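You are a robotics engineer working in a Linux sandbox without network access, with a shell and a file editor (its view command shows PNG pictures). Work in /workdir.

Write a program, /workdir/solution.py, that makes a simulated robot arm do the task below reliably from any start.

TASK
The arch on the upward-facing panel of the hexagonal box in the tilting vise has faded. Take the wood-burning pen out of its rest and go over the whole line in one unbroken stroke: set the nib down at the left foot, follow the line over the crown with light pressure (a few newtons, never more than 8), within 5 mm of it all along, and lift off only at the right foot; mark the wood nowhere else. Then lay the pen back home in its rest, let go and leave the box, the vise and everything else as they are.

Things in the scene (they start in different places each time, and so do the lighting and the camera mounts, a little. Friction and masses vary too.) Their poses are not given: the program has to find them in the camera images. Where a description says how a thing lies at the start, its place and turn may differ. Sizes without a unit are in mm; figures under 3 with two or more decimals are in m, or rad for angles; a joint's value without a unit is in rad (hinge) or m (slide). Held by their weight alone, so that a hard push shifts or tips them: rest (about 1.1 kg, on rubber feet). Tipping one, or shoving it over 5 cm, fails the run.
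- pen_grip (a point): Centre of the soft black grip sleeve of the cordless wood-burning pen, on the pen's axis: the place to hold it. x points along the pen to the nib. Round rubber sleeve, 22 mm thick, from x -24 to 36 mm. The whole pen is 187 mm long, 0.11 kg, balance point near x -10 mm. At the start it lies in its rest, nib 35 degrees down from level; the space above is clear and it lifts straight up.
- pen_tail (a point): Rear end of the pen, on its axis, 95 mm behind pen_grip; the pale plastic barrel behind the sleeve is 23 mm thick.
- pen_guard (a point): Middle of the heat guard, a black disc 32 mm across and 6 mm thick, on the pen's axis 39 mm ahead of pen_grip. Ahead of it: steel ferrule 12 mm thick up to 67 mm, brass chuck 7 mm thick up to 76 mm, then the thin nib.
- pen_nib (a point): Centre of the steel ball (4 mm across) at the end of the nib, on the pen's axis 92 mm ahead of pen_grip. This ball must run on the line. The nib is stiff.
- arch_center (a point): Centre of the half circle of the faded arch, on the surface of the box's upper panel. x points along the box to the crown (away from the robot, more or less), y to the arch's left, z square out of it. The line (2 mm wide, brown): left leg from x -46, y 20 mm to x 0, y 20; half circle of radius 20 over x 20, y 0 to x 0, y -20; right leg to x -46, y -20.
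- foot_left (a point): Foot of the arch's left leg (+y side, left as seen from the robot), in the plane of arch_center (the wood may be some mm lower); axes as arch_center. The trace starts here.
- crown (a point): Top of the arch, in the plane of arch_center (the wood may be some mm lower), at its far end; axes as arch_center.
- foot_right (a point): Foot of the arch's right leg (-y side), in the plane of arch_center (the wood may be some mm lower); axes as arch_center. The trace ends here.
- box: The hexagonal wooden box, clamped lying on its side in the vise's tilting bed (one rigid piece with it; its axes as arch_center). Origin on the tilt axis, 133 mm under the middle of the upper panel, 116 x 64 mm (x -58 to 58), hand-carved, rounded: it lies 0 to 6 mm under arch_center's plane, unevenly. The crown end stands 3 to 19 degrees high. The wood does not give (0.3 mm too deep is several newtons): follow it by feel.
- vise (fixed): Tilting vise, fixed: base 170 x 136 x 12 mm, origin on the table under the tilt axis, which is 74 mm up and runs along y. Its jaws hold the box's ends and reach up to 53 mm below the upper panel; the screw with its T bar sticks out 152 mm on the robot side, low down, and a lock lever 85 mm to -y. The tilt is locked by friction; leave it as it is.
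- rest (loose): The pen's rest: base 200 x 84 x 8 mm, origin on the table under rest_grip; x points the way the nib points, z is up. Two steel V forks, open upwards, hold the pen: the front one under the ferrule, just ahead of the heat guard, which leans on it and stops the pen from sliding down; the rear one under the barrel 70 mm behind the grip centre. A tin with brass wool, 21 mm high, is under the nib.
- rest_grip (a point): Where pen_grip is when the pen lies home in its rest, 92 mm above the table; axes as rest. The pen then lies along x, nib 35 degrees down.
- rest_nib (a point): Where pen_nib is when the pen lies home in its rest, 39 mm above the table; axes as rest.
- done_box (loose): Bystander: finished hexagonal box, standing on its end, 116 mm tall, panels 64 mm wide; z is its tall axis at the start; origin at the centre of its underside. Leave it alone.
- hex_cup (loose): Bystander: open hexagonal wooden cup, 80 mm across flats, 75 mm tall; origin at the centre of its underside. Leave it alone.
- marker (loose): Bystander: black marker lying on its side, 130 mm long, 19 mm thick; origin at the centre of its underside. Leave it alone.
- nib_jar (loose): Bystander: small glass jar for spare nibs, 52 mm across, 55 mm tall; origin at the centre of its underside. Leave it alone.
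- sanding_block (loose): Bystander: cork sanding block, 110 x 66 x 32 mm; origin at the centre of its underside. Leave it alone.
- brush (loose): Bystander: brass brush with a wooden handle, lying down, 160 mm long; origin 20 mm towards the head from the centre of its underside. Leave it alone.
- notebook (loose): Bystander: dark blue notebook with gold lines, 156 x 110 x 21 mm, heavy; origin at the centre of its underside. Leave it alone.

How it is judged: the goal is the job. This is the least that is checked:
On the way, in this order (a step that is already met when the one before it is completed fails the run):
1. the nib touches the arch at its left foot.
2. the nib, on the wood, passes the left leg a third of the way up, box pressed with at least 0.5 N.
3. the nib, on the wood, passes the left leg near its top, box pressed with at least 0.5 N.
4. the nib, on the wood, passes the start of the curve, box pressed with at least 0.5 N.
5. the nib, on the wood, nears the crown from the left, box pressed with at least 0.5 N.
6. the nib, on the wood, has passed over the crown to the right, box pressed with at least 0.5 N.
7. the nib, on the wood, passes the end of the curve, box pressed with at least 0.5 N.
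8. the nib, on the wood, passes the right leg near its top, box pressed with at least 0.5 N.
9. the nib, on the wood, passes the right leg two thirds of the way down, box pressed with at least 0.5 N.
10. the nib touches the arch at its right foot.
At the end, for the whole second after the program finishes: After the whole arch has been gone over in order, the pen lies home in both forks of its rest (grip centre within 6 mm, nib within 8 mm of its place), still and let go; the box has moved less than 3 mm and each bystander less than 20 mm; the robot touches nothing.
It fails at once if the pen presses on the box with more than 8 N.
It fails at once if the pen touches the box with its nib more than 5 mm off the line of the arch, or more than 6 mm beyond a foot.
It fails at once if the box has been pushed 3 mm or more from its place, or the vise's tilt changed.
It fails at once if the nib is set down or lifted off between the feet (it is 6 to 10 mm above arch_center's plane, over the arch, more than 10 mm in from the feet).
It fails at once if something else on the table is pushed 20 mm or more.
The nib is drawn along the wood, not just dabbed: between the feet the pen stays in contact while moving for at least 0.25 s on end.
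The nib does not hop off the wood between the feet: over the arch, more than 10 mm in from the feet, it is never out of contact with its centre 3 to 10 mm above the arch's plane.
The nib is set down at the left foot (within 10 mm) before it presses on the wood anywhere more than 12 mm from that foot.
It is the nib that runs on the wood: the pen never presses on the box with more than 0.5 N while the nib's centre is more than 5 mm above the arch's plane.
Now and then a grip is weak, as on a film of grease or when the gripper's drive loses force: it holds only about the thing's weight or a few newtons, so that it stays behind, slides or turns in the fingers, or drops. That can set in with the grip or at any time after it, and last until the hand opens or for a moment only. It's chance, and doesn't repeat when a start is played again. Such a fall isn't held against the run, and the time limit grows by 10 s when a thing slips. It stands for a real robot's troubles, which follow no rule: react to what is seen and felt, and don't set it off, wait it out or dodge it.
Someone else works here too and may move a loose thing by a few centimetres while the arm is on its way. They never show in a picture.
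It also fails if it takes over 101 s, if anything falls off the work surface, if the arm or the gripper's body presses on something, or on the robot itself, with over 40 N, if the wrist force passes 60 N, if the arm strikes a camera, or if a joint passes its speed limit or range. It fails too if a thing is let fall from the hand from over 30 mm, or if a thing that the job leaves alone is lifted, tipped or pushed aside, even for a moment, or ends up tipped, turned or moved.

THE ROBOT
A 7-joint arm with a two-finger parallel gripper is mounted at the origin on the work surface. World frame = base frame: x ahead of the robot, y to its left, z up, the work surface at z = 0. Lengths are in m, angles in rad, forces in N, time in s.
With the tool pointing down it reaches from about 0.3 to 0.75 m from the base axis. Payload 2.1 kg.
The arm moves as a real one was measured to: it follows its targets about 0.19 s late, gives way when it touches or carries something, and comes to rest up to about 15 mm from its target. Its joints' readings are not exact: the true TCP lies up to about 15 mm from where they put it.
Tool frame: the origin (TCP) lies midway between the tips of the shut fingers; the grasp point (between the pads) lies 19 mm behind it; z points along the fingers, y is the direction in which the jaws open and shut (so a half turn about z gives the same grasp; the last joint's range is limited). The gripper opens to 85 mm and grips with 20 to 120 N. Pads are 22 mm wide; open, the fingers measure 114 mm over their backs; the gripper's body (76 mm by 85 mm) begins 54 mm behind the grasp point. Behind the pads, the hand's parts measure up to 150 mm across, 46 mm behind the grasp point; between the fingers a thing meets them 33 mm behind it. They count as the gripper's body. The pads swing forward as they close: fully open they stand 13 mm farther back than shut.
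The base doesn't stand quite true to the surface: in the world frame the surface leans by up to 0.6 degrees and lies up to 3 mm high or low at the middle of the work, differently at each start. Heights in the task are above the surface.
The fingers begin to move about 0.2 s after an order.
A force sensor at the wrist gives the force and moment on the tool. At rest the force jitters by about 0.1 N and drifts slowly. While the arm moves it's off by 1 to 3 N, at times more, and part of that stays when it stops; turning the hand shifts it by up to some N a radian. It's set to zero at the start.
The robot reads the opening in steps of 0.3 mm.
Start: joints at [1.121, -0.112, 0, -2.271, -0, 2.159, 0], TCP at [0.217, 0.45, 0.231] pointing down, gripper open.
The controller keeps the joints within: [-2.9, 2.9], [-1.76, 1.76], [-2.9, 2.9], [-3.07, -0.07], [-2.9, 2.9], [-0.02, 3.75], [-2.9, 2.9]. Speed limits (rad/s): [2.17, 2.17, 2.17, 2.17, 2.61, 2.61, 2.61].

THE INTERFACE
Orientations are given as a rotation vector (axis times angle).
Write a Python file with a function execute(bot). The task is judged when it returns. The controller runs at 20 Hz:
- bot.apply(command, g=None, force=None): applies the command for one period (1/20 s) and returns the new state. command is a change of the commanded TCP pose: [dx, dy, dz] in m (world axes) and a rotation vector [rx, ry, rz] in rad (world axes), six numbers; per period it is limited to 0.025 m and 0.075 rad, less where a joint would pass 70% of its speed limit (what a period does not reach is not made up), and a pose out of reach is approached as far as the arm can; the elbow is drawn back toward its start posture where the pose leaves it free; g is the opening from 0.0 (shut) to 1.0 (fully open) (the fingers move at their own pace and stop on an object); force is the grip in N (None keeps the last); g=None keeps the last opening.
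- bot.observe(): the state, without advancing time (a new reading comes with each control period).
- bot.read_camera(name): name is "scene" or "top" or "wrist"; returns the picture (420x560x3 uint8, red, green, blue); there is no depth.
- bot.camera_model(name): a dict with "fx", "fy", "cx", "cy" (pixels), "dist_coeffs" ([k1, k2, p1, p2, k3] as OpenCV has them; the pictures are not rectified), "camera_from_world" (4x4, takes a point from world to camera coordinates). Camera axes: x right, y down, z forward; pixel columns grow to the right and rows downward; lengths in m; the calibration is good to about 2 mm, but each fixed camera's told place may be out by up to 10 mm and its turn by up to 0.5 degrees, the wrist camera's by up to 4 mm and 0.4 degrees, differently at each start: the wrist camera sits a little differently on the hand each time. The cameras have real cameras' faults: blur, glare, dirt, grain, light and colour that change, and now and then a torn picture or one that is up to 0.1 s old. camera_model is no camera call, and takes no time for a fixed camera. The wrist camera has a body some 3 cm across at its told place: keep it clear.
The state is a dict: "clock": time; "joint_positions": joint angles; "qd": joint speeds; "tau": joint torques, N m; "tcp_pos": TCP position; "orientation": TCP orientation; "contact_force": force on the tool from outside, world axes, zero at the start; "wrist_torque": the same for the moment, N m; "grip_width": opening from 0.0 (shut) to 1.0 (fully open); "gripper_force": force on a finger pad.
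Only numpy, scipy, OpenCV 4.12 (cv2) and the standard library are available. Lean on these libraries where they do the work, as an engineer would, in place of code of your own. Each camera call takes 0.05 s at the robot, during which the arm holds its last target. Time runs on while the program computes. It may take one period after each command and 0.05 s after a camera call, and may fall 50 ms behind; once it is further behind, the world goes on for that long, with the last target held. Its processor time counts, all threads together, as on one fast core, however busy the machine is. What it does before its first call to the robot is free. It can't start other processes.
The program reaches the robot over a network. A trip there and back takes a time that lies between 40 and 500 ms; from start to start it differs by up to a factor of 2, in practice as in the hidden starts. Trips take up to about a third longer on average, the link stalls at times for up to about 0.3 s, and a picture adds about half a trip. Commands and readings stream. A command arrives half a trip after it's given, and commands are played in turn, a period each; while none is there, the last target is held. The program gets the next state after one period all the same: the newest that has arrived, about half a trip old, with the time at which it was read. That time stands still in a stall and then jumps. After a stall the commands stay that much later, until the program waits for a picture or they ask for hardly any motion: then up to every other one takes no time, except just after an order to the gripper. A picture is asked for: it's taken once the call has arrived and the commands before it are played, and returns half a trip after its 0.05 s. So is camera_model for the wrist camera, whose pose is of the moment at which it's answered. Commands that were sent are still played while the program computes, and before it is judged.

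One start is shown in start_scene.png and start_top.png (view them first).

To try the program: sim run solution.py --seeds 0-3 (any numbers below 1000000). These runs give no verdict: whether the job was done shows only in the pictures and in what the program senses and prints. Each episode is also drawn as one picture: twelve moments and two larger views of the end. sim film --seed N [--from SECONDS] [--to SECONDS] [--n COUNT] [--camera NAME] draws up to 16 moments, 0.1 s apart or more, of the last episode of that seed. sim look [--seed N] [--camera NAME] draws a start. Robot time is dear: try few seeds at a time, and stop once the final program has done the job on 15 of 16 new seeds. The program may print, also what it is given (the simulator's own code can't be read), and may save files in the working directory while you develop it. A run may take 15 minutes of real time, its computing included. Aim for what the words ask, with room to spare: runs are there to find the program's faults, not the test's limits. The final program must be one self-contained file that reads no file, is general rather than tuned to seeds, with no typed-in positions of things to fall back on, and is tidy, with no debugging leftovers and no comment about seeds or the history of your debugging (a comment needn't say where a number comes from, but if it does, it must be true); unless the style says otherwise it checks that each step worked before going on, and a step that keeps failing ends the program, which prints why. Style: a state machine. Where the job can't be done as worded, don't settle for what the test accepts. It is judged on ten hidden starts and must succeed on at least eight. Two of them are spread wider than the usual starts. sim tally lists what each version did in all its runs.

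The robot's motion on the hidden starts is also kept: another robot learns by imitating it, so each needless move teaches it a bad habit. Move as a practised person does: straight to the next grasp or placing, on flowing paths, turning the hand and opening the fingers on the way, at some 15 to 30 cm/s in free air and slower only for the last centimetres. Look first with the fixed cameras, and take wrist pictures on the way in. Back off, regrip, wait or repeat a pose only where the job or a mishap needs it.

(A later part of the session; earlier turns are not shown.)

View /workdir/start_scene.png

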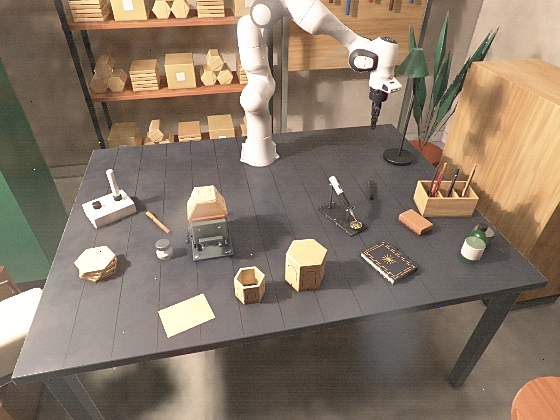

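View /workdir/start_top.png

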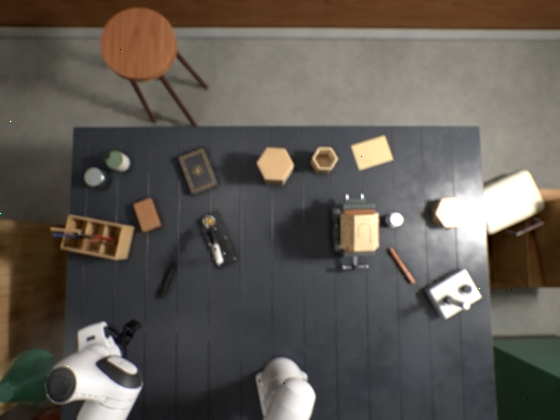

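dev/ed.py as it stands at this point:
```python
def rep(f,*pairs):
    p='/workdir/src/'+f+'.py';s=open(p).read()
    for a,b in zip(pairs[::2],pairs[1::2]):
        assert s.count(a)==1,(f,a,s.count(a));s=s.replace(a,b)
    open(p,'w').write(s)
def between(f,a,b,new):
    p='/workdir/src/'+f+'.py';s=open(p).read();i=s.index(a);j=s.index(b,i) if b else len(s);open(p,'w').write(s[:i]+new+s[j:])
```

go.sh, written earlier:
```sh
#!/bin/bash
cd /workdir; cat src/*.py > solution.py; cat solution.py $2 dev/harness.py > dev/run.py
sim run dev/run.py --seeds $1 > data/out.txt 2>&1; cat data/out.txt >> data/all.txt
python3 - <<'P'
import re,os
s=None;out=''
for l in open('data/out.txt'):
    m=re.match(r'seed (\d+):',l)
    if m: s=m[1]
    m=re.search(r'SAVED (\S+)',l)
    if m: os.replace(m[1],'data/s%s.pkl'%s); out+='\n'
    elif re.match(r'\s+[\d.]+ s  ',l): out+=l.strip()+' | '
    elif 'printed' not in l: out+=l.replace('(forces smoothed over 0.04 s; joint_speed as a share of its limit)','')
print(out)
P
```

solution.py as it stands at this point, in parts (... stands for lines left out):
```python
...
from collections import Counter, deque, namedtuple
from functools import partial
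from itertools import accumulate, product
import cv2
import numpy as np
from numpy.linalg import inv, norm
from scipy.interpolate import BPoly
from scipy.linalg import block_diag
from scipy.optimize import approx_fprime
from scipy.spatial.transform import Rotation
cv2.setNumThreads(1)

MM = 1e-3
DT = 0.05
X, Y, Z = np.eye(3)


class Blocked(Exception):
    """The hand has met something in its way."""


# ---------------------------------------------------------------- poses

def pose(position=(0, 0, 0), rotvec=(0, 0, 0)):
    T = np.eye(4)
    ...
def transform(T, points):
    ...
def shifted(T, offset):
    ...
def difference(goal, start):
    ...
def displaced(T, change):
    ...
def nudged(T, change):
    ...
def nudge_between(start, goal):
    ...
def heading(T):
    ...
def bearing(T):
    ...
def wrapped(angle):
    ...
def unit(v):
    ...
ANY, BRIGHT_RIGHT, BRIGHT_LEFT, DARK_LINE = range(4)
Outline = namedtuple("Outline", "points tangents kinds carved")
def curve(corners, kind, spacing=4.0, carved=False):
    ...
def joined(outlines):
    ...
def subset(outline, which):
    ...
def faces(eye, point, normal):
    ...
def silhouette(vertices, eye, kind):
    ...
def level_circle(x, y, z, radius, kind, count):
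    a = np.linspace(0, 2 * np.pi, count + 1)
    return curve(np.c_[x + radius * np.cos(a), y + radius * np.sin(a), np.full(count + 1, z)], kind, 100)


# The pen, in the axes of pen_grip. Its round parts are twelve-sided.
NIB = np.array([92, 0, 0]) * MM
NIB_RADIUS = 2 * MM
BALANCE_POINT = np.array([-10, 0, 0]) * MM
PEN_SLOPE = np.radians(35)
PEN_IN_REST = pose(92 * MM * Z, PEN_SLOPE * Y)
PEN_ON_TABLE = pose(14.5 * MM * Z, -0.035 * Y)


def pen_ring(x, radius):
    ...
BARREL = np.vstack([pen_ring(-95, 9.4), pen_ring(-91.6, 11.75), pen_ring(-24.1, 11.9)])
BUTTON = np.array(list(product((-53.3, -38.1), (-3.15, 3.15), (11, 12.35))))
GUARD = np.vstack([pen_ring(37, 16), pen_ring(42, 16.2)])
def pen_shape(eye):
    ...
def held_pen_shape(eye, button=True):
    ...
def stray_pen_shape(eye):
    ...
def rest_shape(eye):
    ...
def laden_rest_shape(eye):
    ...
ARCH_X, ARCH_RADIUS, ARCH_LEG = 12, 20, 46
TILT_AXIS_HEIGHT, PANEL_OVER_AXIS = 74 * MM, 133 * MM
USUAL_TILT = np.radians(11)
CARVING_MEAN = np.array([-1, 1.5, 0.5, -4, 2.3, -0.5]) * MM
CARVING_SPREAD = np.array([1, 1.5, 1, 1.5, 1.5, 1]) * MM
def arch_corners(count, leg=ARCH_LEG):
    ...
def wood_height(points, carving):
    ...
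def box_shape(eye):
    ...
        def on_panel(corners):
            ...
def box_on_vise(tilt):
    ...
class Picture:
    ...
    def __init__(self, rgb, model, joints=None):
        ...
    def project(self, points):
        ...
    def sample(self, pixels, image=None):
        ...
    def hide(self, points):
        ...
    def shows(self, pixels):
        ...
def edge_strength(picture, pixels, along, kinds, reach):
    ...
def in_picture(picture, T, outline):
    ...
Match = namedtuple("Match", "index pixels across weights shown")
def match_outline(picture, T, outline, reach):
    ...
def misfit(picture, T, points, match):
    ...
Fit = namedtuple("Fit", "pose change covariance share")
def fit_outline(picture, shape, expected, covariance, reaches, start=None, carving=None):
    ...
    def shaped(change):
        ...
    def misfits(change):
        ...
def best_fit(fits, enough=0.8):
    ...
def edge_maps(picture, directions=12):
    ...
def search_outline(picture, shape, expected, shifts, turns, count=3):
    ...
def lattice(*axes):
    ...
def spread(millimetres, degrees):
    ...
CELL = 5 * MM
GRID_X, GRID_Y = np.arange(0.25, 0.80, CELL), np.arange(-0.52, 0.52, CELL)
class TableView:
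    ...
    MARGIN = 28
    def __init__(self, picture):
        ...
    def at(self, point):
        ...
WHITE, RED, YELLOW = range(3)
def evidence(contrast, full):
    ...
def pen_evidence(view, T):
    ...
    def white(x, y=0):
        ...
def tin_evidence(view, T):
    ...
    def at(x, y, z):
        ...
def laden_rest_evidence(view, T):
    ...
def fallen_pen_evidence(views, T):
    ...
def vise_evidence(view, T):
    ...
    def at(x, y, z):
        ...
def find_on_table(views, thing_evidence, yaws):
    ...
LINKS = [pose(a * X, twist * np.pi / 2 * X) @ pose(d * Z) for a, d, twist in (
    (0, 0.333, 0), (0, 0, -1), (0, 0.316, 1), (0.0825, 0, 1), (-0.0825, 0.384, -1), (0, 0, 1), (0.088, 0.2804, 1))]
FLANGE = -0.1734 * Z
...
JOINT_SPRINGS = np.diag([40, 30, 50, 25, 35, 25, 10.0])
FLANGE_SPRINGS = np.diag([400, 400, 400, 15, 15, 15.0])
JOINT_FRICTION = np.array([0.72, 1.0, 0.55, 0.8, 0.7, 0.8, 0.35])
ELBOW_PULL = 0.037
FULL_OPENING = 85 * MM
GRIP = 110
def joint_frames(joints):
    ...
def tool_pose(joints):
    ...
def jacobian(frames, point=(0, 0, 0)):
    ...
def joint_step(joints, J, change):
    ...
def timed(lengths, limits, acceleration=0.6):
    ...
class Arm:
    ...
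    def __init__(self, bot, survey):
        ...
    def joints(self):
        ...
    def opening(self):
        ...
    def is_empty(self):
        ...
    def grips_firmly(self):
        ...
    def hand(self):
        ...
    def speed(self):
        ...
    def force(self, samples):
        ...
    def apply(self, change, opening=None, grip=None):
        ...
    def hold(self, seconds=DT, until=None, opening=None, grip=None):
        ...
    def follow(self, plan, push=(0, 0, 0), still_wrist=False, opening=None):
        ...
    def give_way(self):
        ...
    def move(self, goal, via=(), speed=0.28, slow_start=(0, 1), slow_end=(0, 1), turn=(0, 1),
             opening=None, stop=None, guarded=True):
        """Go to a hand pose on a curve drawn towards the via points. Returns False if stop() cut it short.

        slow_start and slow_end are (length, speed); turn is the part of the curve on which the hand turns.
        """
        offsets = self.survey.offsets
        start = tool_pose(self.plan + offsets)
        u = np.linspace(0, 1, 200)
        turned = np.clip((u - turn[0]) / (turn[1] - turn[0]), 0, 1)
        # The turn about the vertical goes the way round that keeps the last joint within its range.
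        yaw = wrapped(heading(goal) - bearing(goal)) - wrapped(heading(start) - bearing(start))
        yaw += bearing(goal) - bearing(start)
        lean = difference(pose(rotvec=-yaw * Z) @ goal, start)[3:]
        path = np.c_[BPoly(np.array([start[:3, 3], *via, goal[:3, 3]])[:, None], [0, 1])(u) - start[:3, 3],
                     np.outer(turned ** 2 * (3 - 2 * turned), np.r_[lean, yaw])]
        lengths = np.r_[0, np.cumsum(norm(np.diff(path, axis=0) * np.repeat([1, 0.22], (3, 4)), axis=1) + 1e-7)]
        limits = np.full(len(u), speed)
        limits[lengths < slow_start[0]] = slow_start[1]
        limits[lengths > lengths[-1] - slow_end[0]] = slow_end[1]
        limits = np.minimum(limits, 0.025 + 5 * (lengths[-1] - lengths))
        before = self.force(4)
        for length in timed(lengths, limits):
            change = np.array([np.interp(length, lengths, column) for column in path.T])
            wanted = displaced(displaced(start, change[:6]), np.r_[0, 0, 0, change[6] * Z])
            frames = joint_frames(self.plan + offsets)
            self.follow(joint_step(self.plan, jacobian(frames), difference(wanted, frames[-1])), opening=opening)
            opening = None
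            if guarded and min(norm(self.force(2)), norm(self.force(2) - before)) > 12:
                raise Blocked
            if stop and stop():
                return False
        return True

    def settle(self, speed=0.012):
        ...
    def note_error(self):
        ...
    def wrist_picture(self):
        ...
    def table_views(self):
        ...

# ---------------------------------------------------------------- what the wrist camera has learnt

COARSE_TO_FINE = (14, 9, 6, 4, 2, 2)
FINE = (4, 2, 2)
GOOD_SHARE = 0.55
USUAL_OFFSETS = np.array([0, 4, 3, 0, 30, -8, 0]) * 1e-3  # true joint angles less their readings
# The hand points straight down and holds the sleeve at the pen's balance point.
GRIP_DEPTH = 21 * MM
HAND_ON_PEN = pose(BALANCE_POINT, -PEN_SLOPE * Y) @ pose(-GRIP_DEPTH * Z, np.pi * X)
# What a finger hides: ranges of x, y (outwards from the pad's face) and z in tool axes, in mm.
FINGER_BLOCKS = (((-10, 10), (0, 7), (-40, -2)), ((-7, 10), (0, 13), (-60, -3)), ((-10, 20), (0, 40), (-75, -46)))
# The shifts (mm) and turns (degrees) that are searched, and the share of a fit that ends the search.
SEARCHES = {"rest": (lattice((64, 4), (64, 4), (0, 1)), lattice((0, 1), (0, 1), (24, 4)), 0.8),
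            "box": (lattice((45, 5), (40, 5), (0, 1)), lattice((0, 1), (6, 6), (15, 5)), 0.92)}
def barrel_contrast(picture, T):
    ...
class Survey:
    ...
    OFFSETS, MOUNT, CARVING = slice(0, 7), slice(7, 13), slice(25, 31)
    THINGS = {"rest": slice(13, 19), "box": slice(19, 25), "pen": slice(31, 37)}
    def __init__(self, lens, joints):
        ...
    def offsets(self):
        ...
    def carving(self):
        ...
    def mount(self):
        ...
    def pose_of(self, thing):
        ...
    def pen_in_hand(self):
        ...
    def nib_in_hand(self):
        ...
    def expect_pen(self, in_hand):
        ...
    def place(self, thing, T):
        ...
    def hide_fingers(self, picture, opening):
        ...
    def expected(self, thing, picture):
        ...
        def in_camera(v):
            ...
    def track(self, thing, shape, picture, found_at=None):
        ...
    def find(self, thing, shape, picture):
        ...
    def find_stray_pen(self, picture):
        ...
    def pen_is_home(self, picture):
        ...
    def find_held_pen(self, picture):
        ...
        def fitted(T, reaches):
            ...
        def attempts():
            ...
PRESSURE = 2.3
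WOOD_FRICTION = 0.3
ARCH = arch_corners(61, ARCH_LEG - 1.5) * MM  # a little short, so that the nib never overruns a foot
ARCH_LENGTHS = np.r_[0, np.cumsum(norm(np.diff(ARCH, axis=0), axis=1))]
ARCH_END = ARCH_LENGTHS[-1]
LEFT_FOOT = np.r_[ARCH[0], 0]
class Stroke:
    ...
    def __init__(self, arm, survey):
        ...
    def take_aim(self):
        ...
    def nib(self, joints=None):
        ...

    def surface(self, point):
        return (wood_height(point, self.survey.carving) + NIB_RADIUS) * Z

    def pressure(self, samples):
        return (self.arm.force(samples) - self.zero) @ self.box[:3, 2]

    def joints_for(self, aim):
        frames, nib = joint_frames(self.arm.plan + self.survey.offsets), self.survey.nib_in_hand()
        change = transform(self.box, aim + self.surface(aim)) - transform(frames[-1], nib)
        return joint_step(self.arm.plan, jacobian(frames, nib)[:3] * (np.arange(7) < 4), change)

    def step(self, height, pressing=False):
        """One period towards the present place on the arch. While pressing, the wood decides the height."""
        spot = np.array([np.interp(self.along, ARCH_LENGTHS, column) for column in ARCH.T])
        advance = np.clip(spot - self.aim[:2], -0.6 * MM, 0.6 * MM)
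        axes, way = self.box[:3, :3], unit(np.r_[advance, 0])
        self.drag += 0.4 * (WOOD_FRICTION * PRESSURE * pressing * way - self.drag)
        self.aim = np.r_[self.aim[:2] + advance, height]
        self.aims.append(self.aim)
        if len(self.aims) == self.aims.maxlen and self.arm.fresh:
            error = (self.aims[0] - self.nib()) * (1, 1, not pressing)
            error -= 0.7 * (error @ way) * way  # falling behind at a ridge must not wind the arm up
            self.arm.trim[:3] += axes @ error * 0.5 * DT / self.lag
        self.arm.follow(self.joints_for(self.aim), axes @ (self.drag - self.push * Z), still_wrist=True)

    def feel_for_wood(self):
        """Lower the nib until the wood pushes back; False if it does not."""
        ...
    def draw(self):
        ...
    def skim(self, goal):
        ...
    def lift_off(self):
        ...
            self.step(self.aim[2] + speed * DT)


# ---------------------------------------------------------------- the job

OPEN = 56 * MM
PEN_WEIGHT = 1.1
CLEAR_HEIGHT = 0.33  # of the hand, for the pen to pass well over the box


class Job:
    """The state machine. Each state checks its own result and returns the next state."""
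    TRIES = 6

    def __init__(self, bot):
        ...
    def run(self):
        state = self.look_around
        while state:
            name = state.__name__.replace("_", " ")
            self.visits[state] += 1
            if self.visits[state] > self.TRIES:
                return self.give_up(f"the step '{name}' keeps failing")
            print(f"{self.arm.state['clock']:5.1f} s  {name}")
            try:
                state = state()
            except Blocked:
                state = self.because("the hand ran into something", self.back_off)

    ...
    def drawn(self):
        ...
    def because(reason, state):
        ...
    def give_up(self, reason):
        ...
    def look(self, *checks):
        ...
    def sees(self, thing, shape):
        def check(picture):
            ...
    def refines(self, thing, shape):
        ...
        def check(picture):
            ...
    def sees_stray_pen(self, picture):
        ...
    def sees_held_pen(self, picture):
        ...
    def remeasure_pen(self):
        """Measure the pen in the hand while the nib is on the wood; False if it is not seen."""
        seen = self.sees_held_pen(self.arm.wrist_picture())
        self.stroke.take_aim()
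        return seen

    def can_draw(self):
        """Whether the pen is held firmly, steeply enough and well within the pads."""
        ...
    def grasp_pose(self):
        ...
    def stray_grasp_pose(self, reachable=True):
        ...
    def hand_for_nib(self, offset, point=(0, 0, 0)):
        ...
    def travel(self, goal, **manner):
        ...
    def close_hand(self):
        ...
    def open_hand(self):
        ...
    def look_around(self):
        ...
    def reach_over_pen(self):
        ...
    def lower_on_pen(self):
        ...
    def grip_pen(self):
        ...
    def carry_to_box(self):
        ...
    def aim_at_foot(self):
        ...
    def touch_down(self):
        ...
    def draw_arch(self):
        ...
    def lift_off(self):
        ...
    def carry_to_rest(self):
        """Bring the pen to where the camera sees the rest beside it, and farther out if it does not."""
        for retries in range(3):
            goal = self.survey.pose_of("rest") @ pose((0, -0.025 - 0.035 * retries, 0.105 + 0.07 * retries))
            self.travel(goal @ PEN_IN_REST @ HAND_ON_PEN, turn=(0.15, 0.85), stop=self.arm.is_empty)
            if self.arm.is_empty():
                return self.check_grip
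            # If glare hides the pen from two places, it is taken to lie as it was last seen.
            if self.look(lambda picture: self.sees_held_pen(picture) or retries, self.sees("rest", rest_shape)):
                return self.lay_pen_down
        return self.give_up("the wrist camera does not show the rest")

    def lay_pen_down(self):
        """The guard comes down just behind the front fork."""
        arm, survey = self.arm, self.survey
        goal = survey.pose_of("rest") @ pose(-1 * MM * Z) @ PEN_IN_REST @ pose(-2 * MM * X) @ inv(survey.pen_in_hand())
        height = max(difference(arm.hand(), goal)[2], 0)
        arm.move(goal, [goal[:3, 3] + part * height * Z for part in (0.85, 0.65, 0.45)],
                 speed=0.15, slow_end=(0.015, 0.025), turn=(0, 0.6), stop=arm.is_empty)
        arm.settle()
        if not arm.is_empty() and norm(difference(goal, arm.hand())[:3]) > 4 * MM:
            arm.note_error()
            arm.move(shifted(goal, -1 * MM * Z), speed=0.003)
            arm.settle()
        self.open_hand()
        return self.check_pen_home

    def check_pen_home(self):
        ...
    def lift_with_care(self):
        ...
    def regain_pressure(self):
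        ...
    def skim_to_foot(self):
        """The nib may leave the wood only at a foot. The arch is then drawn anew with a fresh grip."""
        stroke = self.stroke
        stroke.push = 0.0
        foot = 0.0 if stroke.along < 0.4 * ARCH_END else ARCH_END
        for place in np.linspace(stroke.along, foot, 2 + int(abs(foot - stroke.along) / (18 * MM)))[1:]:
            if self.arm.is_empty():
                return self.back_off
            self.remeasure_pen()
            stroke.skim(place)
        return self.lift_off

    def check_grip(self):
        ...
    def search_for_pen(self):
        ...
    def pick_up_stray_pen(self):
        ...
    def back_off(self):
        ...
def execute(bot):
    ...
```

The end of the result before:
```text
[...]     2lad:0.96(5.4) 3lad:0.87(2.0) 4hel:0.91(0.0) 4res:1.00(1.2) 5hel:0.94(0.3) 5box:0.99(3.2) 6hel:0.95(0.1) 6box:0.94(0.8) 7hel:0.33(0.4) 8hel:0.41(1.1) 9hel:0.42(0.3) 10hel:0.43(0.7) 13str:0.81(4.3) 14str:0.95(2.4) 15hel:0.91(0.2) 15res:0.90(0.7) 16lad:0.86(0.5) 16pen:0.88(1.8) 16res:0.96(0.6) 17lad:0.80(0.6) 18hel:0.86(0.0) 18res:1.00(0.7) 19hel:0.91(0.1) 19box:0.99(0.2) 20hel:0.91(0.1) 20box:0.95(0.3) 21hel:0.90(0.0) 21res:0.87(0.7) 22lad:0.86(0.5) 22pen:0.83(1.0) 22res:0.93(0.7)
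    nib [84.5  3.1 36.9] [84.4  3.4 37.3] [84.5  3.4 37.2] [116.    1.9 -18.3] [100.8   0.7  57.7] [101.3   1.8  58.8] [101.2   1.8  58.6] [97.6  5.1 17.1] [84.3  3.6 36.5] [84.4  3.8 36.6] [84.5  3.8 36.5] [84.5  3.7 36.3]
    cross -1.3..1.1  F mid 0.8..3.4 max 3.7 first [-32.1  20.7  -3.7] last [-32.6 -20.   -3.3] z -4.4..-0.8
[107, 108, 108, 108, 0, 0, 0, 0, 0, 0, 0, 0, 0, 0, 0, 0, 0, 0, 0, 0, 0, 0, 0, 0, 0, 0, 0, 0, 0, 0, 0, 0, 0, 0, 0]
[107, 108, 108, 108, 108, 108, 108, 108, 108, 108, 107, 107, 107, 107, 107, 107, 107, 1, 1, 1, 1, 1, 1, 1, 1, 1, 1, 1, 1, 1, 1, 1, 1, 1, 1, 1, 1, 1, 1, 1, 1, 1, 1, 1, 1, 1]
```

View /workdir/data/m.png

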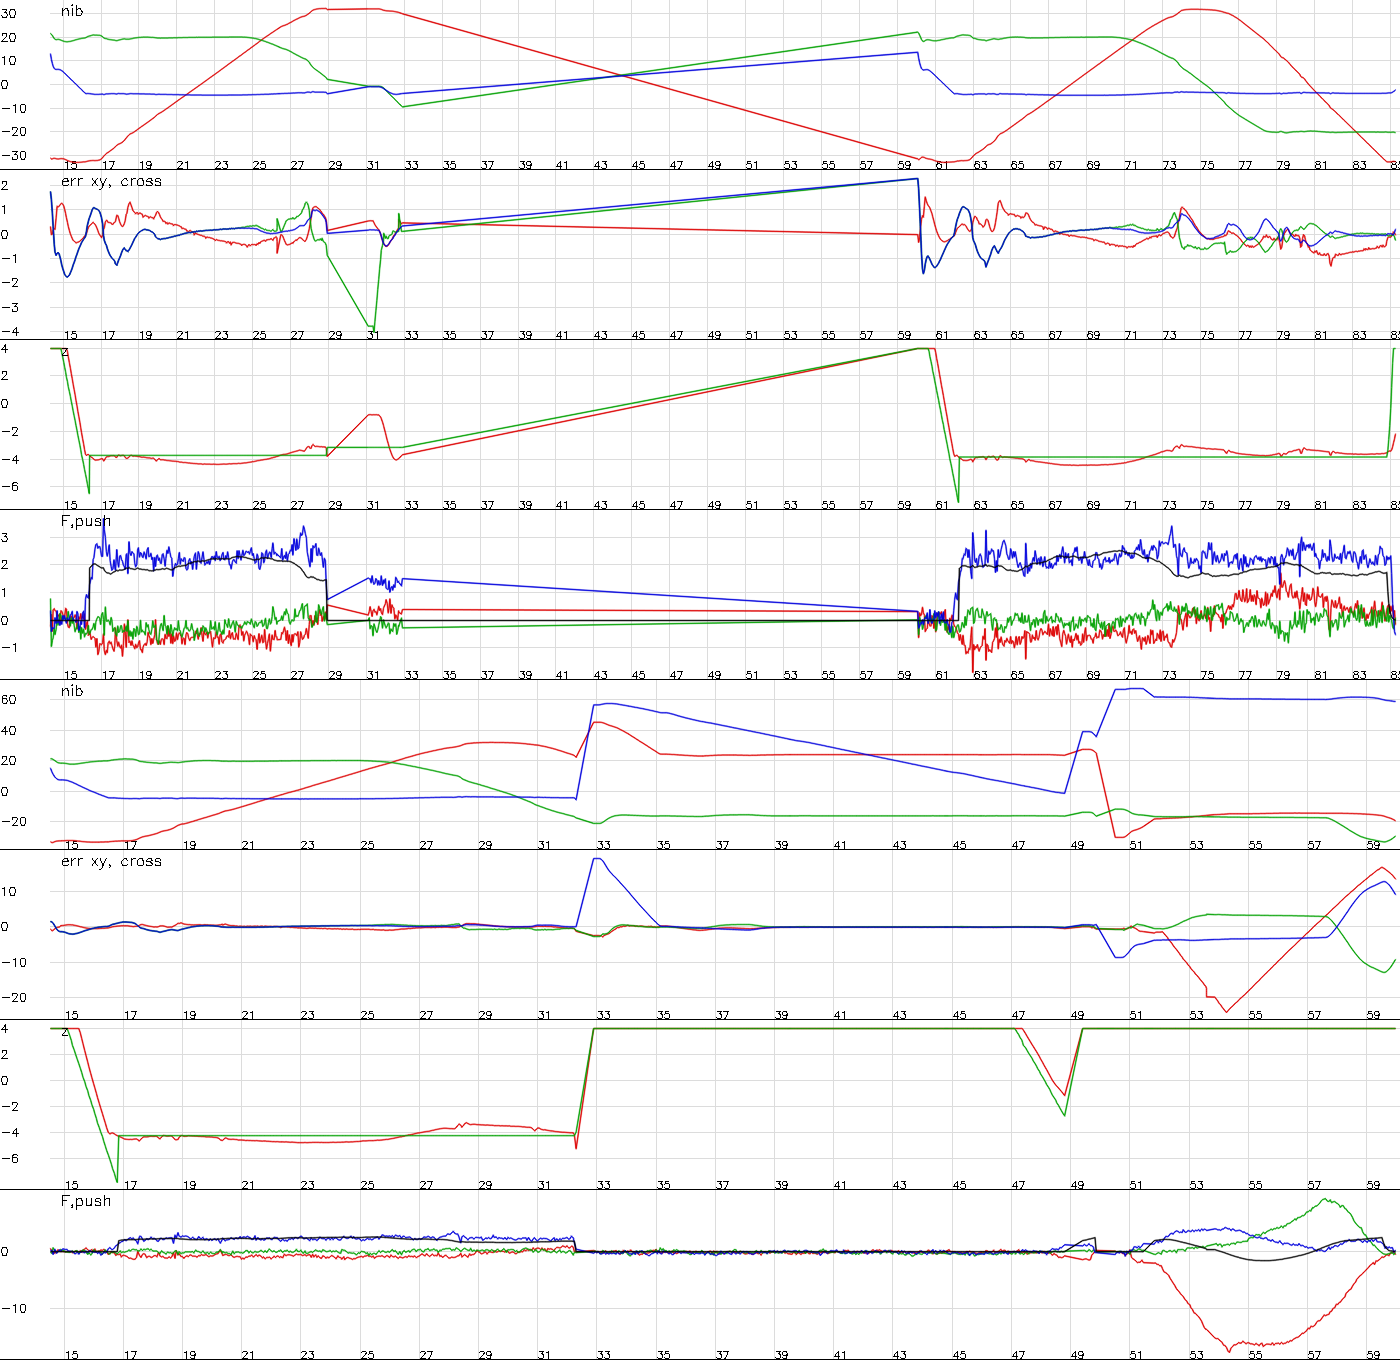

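```bash
cd /workdir; python3 - <<'E'
import sys;sys.path.insert(0,'dev')
from ed import *
rep('b1_shapes','BALANCE_POINT = np.array([-10, 0, 0]) * MM','HOLD_POINT = np.array([-12, 0, 0]) * MM  # on the sleeve, just behind the balance point')
rep('f_survey',"# The hand points straight down and holds the sleeve at the pen's balance point.\nGRIP_DEPTH = 21 * MM","# The hand takes the pen from its rest pointing straight down.\nGRIP_DEPTH = 20 * MM",'BALANCE_POINT','HOLD_POINT')
rep('g_job','BALANCE_POINT','HOLD_POINT',
'''        self.stroke.take_aim()
        return seen
''','''        self.stroke.take_aim()
        if self.arm.is_empty() or not self.stroke.near_line():
            raise Mishap("the nib has left the line")
        return seen
''','''            if self.arm.is_empty():
                return self.back_off
''','',
'''        spot = np.array([np.interp(self.along, ARCH_LENGTHS, column) for column in ARCH.T])
        advance = np.clip(spot -''','        advance = np.clip(self.spot() -',
'    def joints_for','''    def spot(self):
        return np.array([np.interp(self.along, ARCH_LENGTHS, column) for column in ARCH.T])

    def near_line(self):
        return norm(self.nib() - np.r_[self.spot(), self.wood]) < 12 * MM

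    def joints_for''',
'still_wrist=True)\n','''still_wrist=True)
        if norm(self.arm.force(4) - self.zero) > 7:
            raise Mishap("the pen presses too hard")
''','''            except Blocked:
                state = self.because("the hand ran into something", self.back_off)''','''            except Mishap as mishap:
                state = self.because(mishap, self.back_off)''',
'        height = max(difference','''        if -goal[2, 2] < np.cos(MOST_LEAN):
            return self.give_up("the pen has turned too far in the fingers to be laid in its rest")
        height = max(difference''','CLEAR_HEIGHT = 0.33','MOST_LEAN = np.radians(55)  # of the hand over the rest\nCLEAR_HEIGHT = 0.33')
rep('a_head','class Blocked(Exception):\n    """The hand has met something in its way."""','class Mishap(Exception):\n    """Something has happened that the hand must back away from."""')
rep('e_arm','raise Blocked','raise Mishap("the hand ran into something")')
E
echo '[["draw_arch",15,21.72,0.8]]' > dev/inj.json; dev/go.sh 11 dev/inj.py; python3 dev/show.py 11; sed -n '/--- the arm/,$p' solution.py | head -330; awk 'length>120' solution.py
```

View /workdir/data/m2.png

```text
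seed 11: ran (50.7 s, 0.72 s of it while the program computed)
  peaks : {'wrist_N': 5.75, 'joint_speed': 0.26}
0.1 look around | 0.5 reach over pen |     INJ ['draw_arch', 15, 21.72, 0.8]
5.4 lower on pen | 7.8 grip pen | 9.0 carry to box | 11.5 aim at foot | 13.7 touch down | 16.9 draw arch |              the pen has given way in the fingers
32.3 regain pressure | 32.9 draw arch |              the pen has given way in the fingers
33.3 regain pressure | 33.8 draw arch | 41.6 lift off | 42.0 carry to rest | 45.2 lay pen down | 47.7 check pen home |     Done: the arch is drawn and the pen lies home.

seed 11 drawn, picture: /workdir/pics/film_36_11.png
1 run

seed 11 trip 0.11 T 49.0 cal [ -0.    7.    6.    4.2  30.3 -12.9  -3.   -0.1   0.6  -1.4  -1.9  -0.1  -0.4] carv [-0.9  1.2  0.4 -3.9  2.6 -0.4] tilt 8
    2lad:0.94(7.1) 3lad:0.89(1.7) 4hel:0.98(0.9) 4res:0.98(0.6) 5hel:0.95(0.2) 5box:0.96(1.0) 6hel:0.95(0.2) 6box:0.93(1.0) 7hel:0.95(0.0) 8hel:0.97(0.1) 9hel:0.95(0.3) 10hel:0.96(0.1) 11hel:0.98(0.2) 11res:0.94(0.4) 12lad:0.93(0.3) 12pen:0.97(0.5) 12res:0.93(0.6)
    nib [84.8 -0.2 40.7] [85.1 -0.3 40.4] [85.5 -0.4 40.1] [88.5 -0.1 35.1] [88.9 -0.2 34.7] [89.3 -0.1 34.3] [88.8 -0.1 35.2] [88.6 -0.2 35.5]
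    cross -1.6..1.4  F mid -0.4..3.6 max 3.7 first [-32.3  21.1  -4.1] last [-33.2 -20.2  -4.3] z -4.7..-1.5
# ---------------------------------------------------------------- the arm

LINKS = [pose(a * X, twist * np.pi / 2 * X) @ pose(d * Z) for a, d, twist in (
    (0, 0.333, 0), (0, 0, -1), (0, 0.316, 1), (0.0825, 0, 1), (-0.0825, 0.384, -1), (0, 0, 1), (0.088, 0.2804, 1))]
FLANGE = -0.1734 * Z
# The controller pulls the arm to its target with springs on the joints and on the flange.
JOINT_SPRINGS = np.diag([40, 30, 50, 25, 35, 25, 10.0])
FLANGE_SPRINGS = np.diag([400, 400, 400, 15, 15, 15.0])
JOINT_FRICTION = np.array([0.72, 1.0, 0.55, 0.8, 0.7, 0.8, 0.35])
ELBOW_PULL = 0.037
FULL_OPENING = 85 * MM
GRIP = 110


def joint_frames(joints):
    """Poses of the seven joints' axes; the last is the tool's."""
    return np.array(list(accumulate((link @ pose(rotvec=q * Z) for link, q in zip(LINKS, joints)), np.matmul)))


def tool_pose(joints):
    return joint_frames(joints)[-1]


def jacobian(frames, point=(0, 0, 0)):
    """How a point given in tool axes moves, and the tool turns, with each joint."""
    axes = frames[:, :3, 2]
    return np.vstack([np.cross(axes, transform(frames[-1], point) - frames[:, :3, 3]).T, axes.T])


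def joint_step(joints, J, change):
    """The joints after a small change, with the elbow drawn back as the controller draws it."""
    solve = np.linalg.pinv(J)
    return joints + solve @ change - ELBOW_PULL * joints[2] * (np.eye(7) - solve @ J)[:, 2]


def timed(lengths, limits, acceleration=0.6):
    """Distance along a path at each period, from rest to rest within the speed limits along it."""
    squares = np.r_[0, limits[1:-1] ** 2, 0]
    speeds = np.sqrt((squares + 2 * acceleration * abs(lengths - lengths[:, None])).min(1))
    times = np.r_[0, np.cumsum(2 * np.diff(lengths) / (speeds[1:] + speeds[:-1]))]
    return np.interp(np.arange(DT, times[-1] + DT, DT), times, lengths)


class Arm:
    """Moves the arm along planned joint readings, leading the target by what friction and load hold back."""

    def __init__(self, bot, survey):
        self.bot, self.survey = bot, survey
        self.state = bot.observe()
        self.plan = self.joints
        self.target = tool_pose(self.plan)
        self.sliding = np.zeros(7)  # which way each joint is driven against its friction
        self.trim = np.zeros(6)     # correction of the target for what the model misses
        self.trim_due = np.zeros(6)
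        self.moved = False
        self.fresh = True           # whether the last reading was a new one
        self.load = 0.0
        self.trip = 0.15
        self.forces = deque([np.zeros(3)], maxlen=8)

    @property
    def joints(self):
        return np.array(self.state["joint_positions"], float)

    @property
    def opening(self):
        return self.state["grip_width"] * FULL_OPENING

    def is_empty(self):
        return not 12 * MM < self.opening < 35 * MM

    def grips_firmly(self):
        return not self.is_empty() and self.state["gripper_force"] > 0.7 * GRIP

    def hand(self):
        return tool_pose(self.joints + self.survey.offsets)

    def speed(self):
        return norm(jacobian(joint_frames(self.joints))[:3] @ self.state["qd"])

    def force(self, samples):
        return np.mean(list(self.forces)[-samples:], axis=0)

    def apply(self, change, opening=None, grip=None):
        clock = self.state["clock"]
        self.state = self.bot.apply(change, None if opening is None else opening / FULL_OPENING, grip)
        self.fresh = self.state["clock"] > clock
        self.forces.append(np.array(self.state["contact_force"], float))

    def hold(self, seconds=DT, until=None, opening=None, grip=None):
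        for _ in range(max(round(seconds / DT), 1)):
            self.apply(np.zeros(6), opening, grip)
            opening = grip = None
            if until and until():
                return

    def follow(self, plan, push=(0, 0, 0), still_wrist=False, opening=None):
        """One period towards these joint readings, pushing with a force at the nib."""
        change = plan - self.plan
        # Joints 1 and 3 both swing the arm sideways and a hand pose cannot drive them apart: they count as one.
        swing = 0.7 * self.sliding[0] + 0.2 * np.clip((change[0] + change[2]) / 2e-4, -1, 1)
        self.sliding = np.clip(self.sliding + np.clip(change / 3e-4, -0.4, 0.4), -1, 1)
        self.sliding[[0, 2]] = swing
        if still_wrist:
            self.sliding[4:] *= 0.85
        self.trim += 0.2 * self.trim_due
        self.trim_due *= 0.8
        self.plan, self.moved = plan, True
        frames = joint_frames(plan)
        J, at_flange = jacobian(frames), jacobian(frames, FLANGE)
        torque = (JOINT_FRICTION * self.sliding + self.load * J[2]
                  + jacobian(frames, self.survey.nib_in_hand())[:3].T @ push)
        lead = J @ np.linalg.solve(JOINT_SPRINGS + at_flange.T @ FLANGE_SPRINGS @ at_flange, torque)
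        change = difference(displaced(frames[-1], lead + self.trim), self.target)
        change /= max(1, norm(change[:3]) / 0.023, norm(change[3:]) / 0.07)
        self.target = displaced(self.target, change)
        self.apply(change, opening)

    def give_way(self):
        """Stop pushing towards the plan and carry on from where the arm is."""
        self.plan = self.joints
        for _ in range(3):
            self.follow(self.plan)

    def move(self, goal, via=(), speed=0.28, slow_start=(0, 1), slow_end=(0, 1), turn=(0, 1),
             opening=None, stop=None, guarded=True):
        """Go to a hand pose on a curve drawn towards the via points. Returns False if stop() cut it short.

        slow_start and slow_end are (length, speed); turn is the part of the curve on which the hand turns.
        """
        offsets = self.survey.offsets
        start = tool_pose(self.plan + offsets)
        u = np.linspace(0, 1, 200)
        turned = np.clip((u - turn[0]) / (turn[1] - turn[0]), 0, 1)
        # The turn about the vertical goes the way round that keeps the last joint within its range.
        yaw = wrapped(heading(goal) - bearing(goal)) - wrapped(heading(start) - bearing(start))
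        yaw += bearing(goal) - bearing(start)
        lean = difference(pose(rotvec=-yaw * Z) @ goal, start)[3:]
        path = np.c_[BPoly(np.array([start[:3, 3], *via, goal[:3, 3]])[:, None], [0, 1])(u) - start[:3, 3],
                     np.outer(turned ** 2 * (3 - 2 * turned), np.r_[lean, yaw])]
        lengths = np.r_[0, np.cumsum(norm(np.diff(path, axis=0) * np.repeat([1, 0.22], (3, 4)), axis=1) + 1e-7)]
        limits = np.full(len(u), speed)
        limits[lengths < slow_start[0]] = slow_start[1]
        limits[lengths > lengths[-1] - slow_end[0]] = slow_end[1]
        limits = np.minimum(limits, 0.025 + 5 * (lengths[-1] - lengths))
        before = self.force(4)
        for length in timed(lengths, limits):
            change = np.array([np.interp(length, lengths, column) for column in path.T])
            wanted = displaced(displaced(start, change[:6]), np.r_[0, 0, 0, change[6] * Z])
            frames = joint_frames(self.plan + offsets)
            self.follow(joint_step(self.plan, jacobian(frames), difference(wanted, frames[-1])), opening=opening)
            opening = None
            if guarded and min(norm(self.force(2)), norm(self.force(2) - before)) > 12:
                raise Mishap("the hand ran into something")
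            if stop and stop():
                return False
        return True

    def settle(self, speed=0.012):
        """Wait for the arm to catch up with its target."""
        if self.moved:
            self.hold(0.1)
            self.hold(1.5, until=lambda: self.speed() < speed)

    def note_error(self):
        """At a stop: have the next move make up for how far the arm stands from its plan."""
        if self.moved:
            self.trim_due = 0.7 * difference(tool_pose(self.plan), tool_pose(self.joints))
        self.moved = False

    def wrist_picture(self):
        rgb = self.bot.read_camera("wrist")
        self.state = self.bot.observe()
        return Picture(rgb, self.survey.lens, self.joints)

    def table_views(self):
        """Pictures from both fixed cameras; the time they take tells how long a trip to the robot is."""
        began = self.bot.observe()["clock"]
        pictures = [(self.bot.read_camera(name), self.bot.camera_model(name)) for name in ("top", "scene")]
        self.state = self.bot.observe()
        self.trip = np.clip(((self.state["clock"] - began) / 2 - DT) / 1.5, 0.04, 0.6)
        return [TableView(Picture(*picture)) for picture in pictures]


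# ---------------------------------------------------------------- what the wrist camera has learnt

COARSE_TO_FINE = (14, 9, 6, 4, 2, 2)
FINE = (4, 2, 2)
GOOD_SHARE = 0.55
USUAL_OFFSETS = np.array([0, 4, 3, 0, 30, -8, 0]) * 1e-3  # true joint angles less their readings
# The hand takes the pen from its rest pointing straight down.
GRIP_DEPTH = 20 * MM
HAND_ON_PEN = pose(HOLD_POINT, -PEN_SLOPE * Y) @ pose(-GRIP_DEPTH * Z, np.pi * X)
# What a finger hides: ranges of x, y (outwards from the pad's face) and z in tool axes, in mm.
FINGER_BLOCKS = (((-10, 10), (0, 7), (-40, -2)), ((-7, 10), (0, 13), (-60, -3)), ((-10, 20), (0, 40), (-75, -46)))
# The shifts (mm) and turns (degrees) that are searched, and the share of a fit that ends the search.
SEARCHES = {"rest": (lattice((64, 4), (64, 4), (0, 1)), lattice((0, 1), (0, 1), (24, 4)), 0.8),
            "box": (lattice((45, 5), (40, 5), (0, 1)), lattice((0, 1), (6, 6), (15, 5)), 0.92)}


def barrel_contrast(picture, T):
    """How much paler the barrel of a pen at this pose looks than its sleeve."""
    axis = np.array([np.linspace(-88, -30, 12), np.linspace(-8, 28, 12)])[..., None] * X * MM
    barrel, sleeve = picture.sample(picture.project(transform(T, axis))).min(2)
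    return np.percentile(barrel, 40) - np.percentile(sleeve, 70)


class Survey:
    """A Kalman filter over the joints' reading errors, the wrist camera's mount and the things seen.

    The pen in the hand is kept in the camera's axes, so that a wrong mount shifts pen and box alike.
    """
    OFFSETS, MOUNT, CARVING = slice(0, 7), slice(7, 13), slice(25, 31)
    THINGS = {"rest": slice(13, 19), "box": slice(19, 25), "pen": slice(31, 37)}

    def __init__(self, lens, joints):
        self.lens = lens
        self.told_mount = inv(np.array(lens["camera_from_world"]) @ tool_pose(joints))
        self.values = np.r_[USUAL_OFFSETS, np.zeros(18), CARVING_MEAN, np.zeros(6)]
        self.covariance = block_diag(np.diag(np.array([6, 8, 8, 10, 20, 20, 15]) ** 2 * 1e-6),
                                     spread([2.5] * 3, [0.3] * 3), np.eye(12), np.diag(CARVING_SPREAD ** 2), np.eye(6))
        self.places, self.seen = {}, set()
        self.button_up = True  # until the pen has fallen and may have rolled
        self.expect_pen(inv(HAND_ON_PEN))

    @property
    def offsets(self):
        return self.values[self.OFFSETS]

    @property
    def carving(self):
        return self.values[self.CARVING]

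    def mount(self):
        return nudged(self.told_mount, self.values[self.MOUNT])

    def pose_of(self, thing):
        return nudged(self.places[thing], self.values[self.THINGS[thing]])

    def pen_in_hand(self):
        return self.mount() @ self.pen

    def nib_in_hand(self):
        return transform(self.pen_in_hand(), NIB)

    def expect_pen(self, in_hand):
        self.pen = inv(self.mount()) @ in_hand

    def place(self, thing, T):
        """Start afresh with a thing about where T puts it; only the pen may be propped up off the table."""
        level, rise = pose((*T[:2, 3], 0), heading(T) * Z), np.arcsin(T[2, 0])
        if thing == "rest":
            place, doubt = level, spread([30, 30, 5], [0.5, 0.5, 8])
        elif thing == "box":
            place, doubt = level @ pose(box_on_vise(rise)[2, 3] * Z, -rise * Y), spread([30, 30, 5], [0.5, 6, 8])
        elif T[2, 3] < 25 * MM and abs(rise) < 0.1:
            place, doubt = level @ PEN_ON_TABLE, spread([30, 30, 4], [0.5, 1.5, 8])
        else:
            place, doubt = level @ pose(T[2, 3] * Z, -rise * Y), spread([30, 30, 8], [0.5, 6, 8])
        own = np.kron(np.eye(2), place[:3, :3].T @ level[:3, :3])
        part = self.THINGS[thing]
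        self.values[part] = self.covariance[part] = self.covariance[:, part] = 0
        self.covariance[part, part] = own @ doubt @ own.T
        self.places[thing] = place
        self.seen.discard(thing)

    def hide_fingers(self, picture, opening):
        for side in (-1, 1):
            for block in FINGER_BLOCKS:
                corners = (np.array(list(product(*block))) * MM + opening / 2 * Y) * (1, side, 1)
                picture.hide(transform(inv(self.mount()), corners))

    def expected(self, thing, picture):
        """A thing's pose in the camera, with the derivative and covariance of that pose and the carving."""
        def in_camera(v):
            camera = tool_pose(picture.joints + v[self.OFFSETS]) @ nudged(self.told_mount, v[self.MOUNT])
            return inv(camera) @ nudged(self.places[thing], v[self.THINGS[thing]])

        T = in_camera(self.values)
        H = approx_fprime(self.values, lambda v: np.r_[nudge_between(T, in_camera(v)), v[self.CARVING]], 1e-6)
        return T, H, H @ self.covariance @ H.T + block_diag(spread([0.4] * 3, [0.15] * 3), np.zeros((6, 6)))

    def track(self, thing, shape, picture, found_at=None):
        """Learn from a picture that shows the thing where it is expected, or was found; False if it does not."""
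        T, H, S = self.expected(thing, picture)
        reaches = COARSE_TO_FINE[1:] if found_at is None else FINE
        fit = fit_outline(picture, shape, T, S, reaches, found_at, self.carving)
        surprise = fit.change @ inv(S) @ fit.change
        if fit.share < GOOD_SHARE or (found_at is None and (fit.share < 0.72 or surprise > 40)):
            return False
        gain = self.covariance @ H.T @ inv(S)
        self.values = self.values + gain @ fit.change
        self.covariance = self.covariance - gain @ (S - fit.covariance) @ gain.T
        self.seen.add(thing)
        return True

    def find(self, thing, shape, picture):
        """Learn from a picture of a thing that may be some centimetres from where it is expected."""
        if thing in self.seen and self.track(thing, shape, picture):
            return True
        T = self.expected(thing, picture)[0]
        shifts, turns, enough = SEARCHES[thing]
        guesses = search_outline(picture, shape, T, shifts * MM, np.radians(turns))
        if thing in self.seen:
            guesses.append(T)
        loose = block_diag(spread([10] * 3, [2, 4, 4]), self.covariance[self.CARVING, self.CARVING])
        best = best_fit((fit_outline(picture, shape, guess, loose, COARSE_TO_FINE, carving=self.carving)
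                         for guess in guesses), enough)
        if best.share < GOOD_SHARE:
            return False
        self.place(thing, self.pose_of(thing) @ inv(T) @ best.pose)
        return self.track(thing, shape, picture, best.pose)

    def find_stray_pen(self, picture):
        """Learn from a picture of the pen lying on the table or askew on its rest."""
        T = self.expected("pen", picture)[0]
        if self.pose_of("pen")[2, 3] > 25 * MM:
            shifts, turns = lattice((36, 3), (27, 3), (15, 15)), lattice((0, 1), (12, 12), (15, 5))
            doubt = spread([10, 10, 8], [1, 5, 4])
        else:
            reach, turn = (40, 20) if "pen" in self.seen else (110, 180)
            shifts, turns = lattice((reach, 5), (reach, 5), (0, 1)), lattice((0, 1), (0, 1), (turn, 10))
            doubt = spread([10, 10, 4], [1, 1.5, 5])
        fits = [fit_outline(picture, stray_pen_shape, guess, doubt, COARSE_TO_FINE[1:])
                for guess in search_outline(picture, stray_pen_shape, T, shifts * MM, np.radians(turns), count=6)]
        fits = [fit for fit in fits if fit.share > GOOD_SHARE and barrel_contrast(picture, fit.pose) > 25]
        if not fits:
            return False
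        best = best_fit(fits, enough=1)
        self.place("pen", self.pose_of("pen") @ inv(T) @ best.pose)
    parts = [silhouette(BARREL, eye, ANY), subset(guard, (guard.points[:, 1] < -2 * MM) & (guard.points[:, 2] > 3 * MM))]
```

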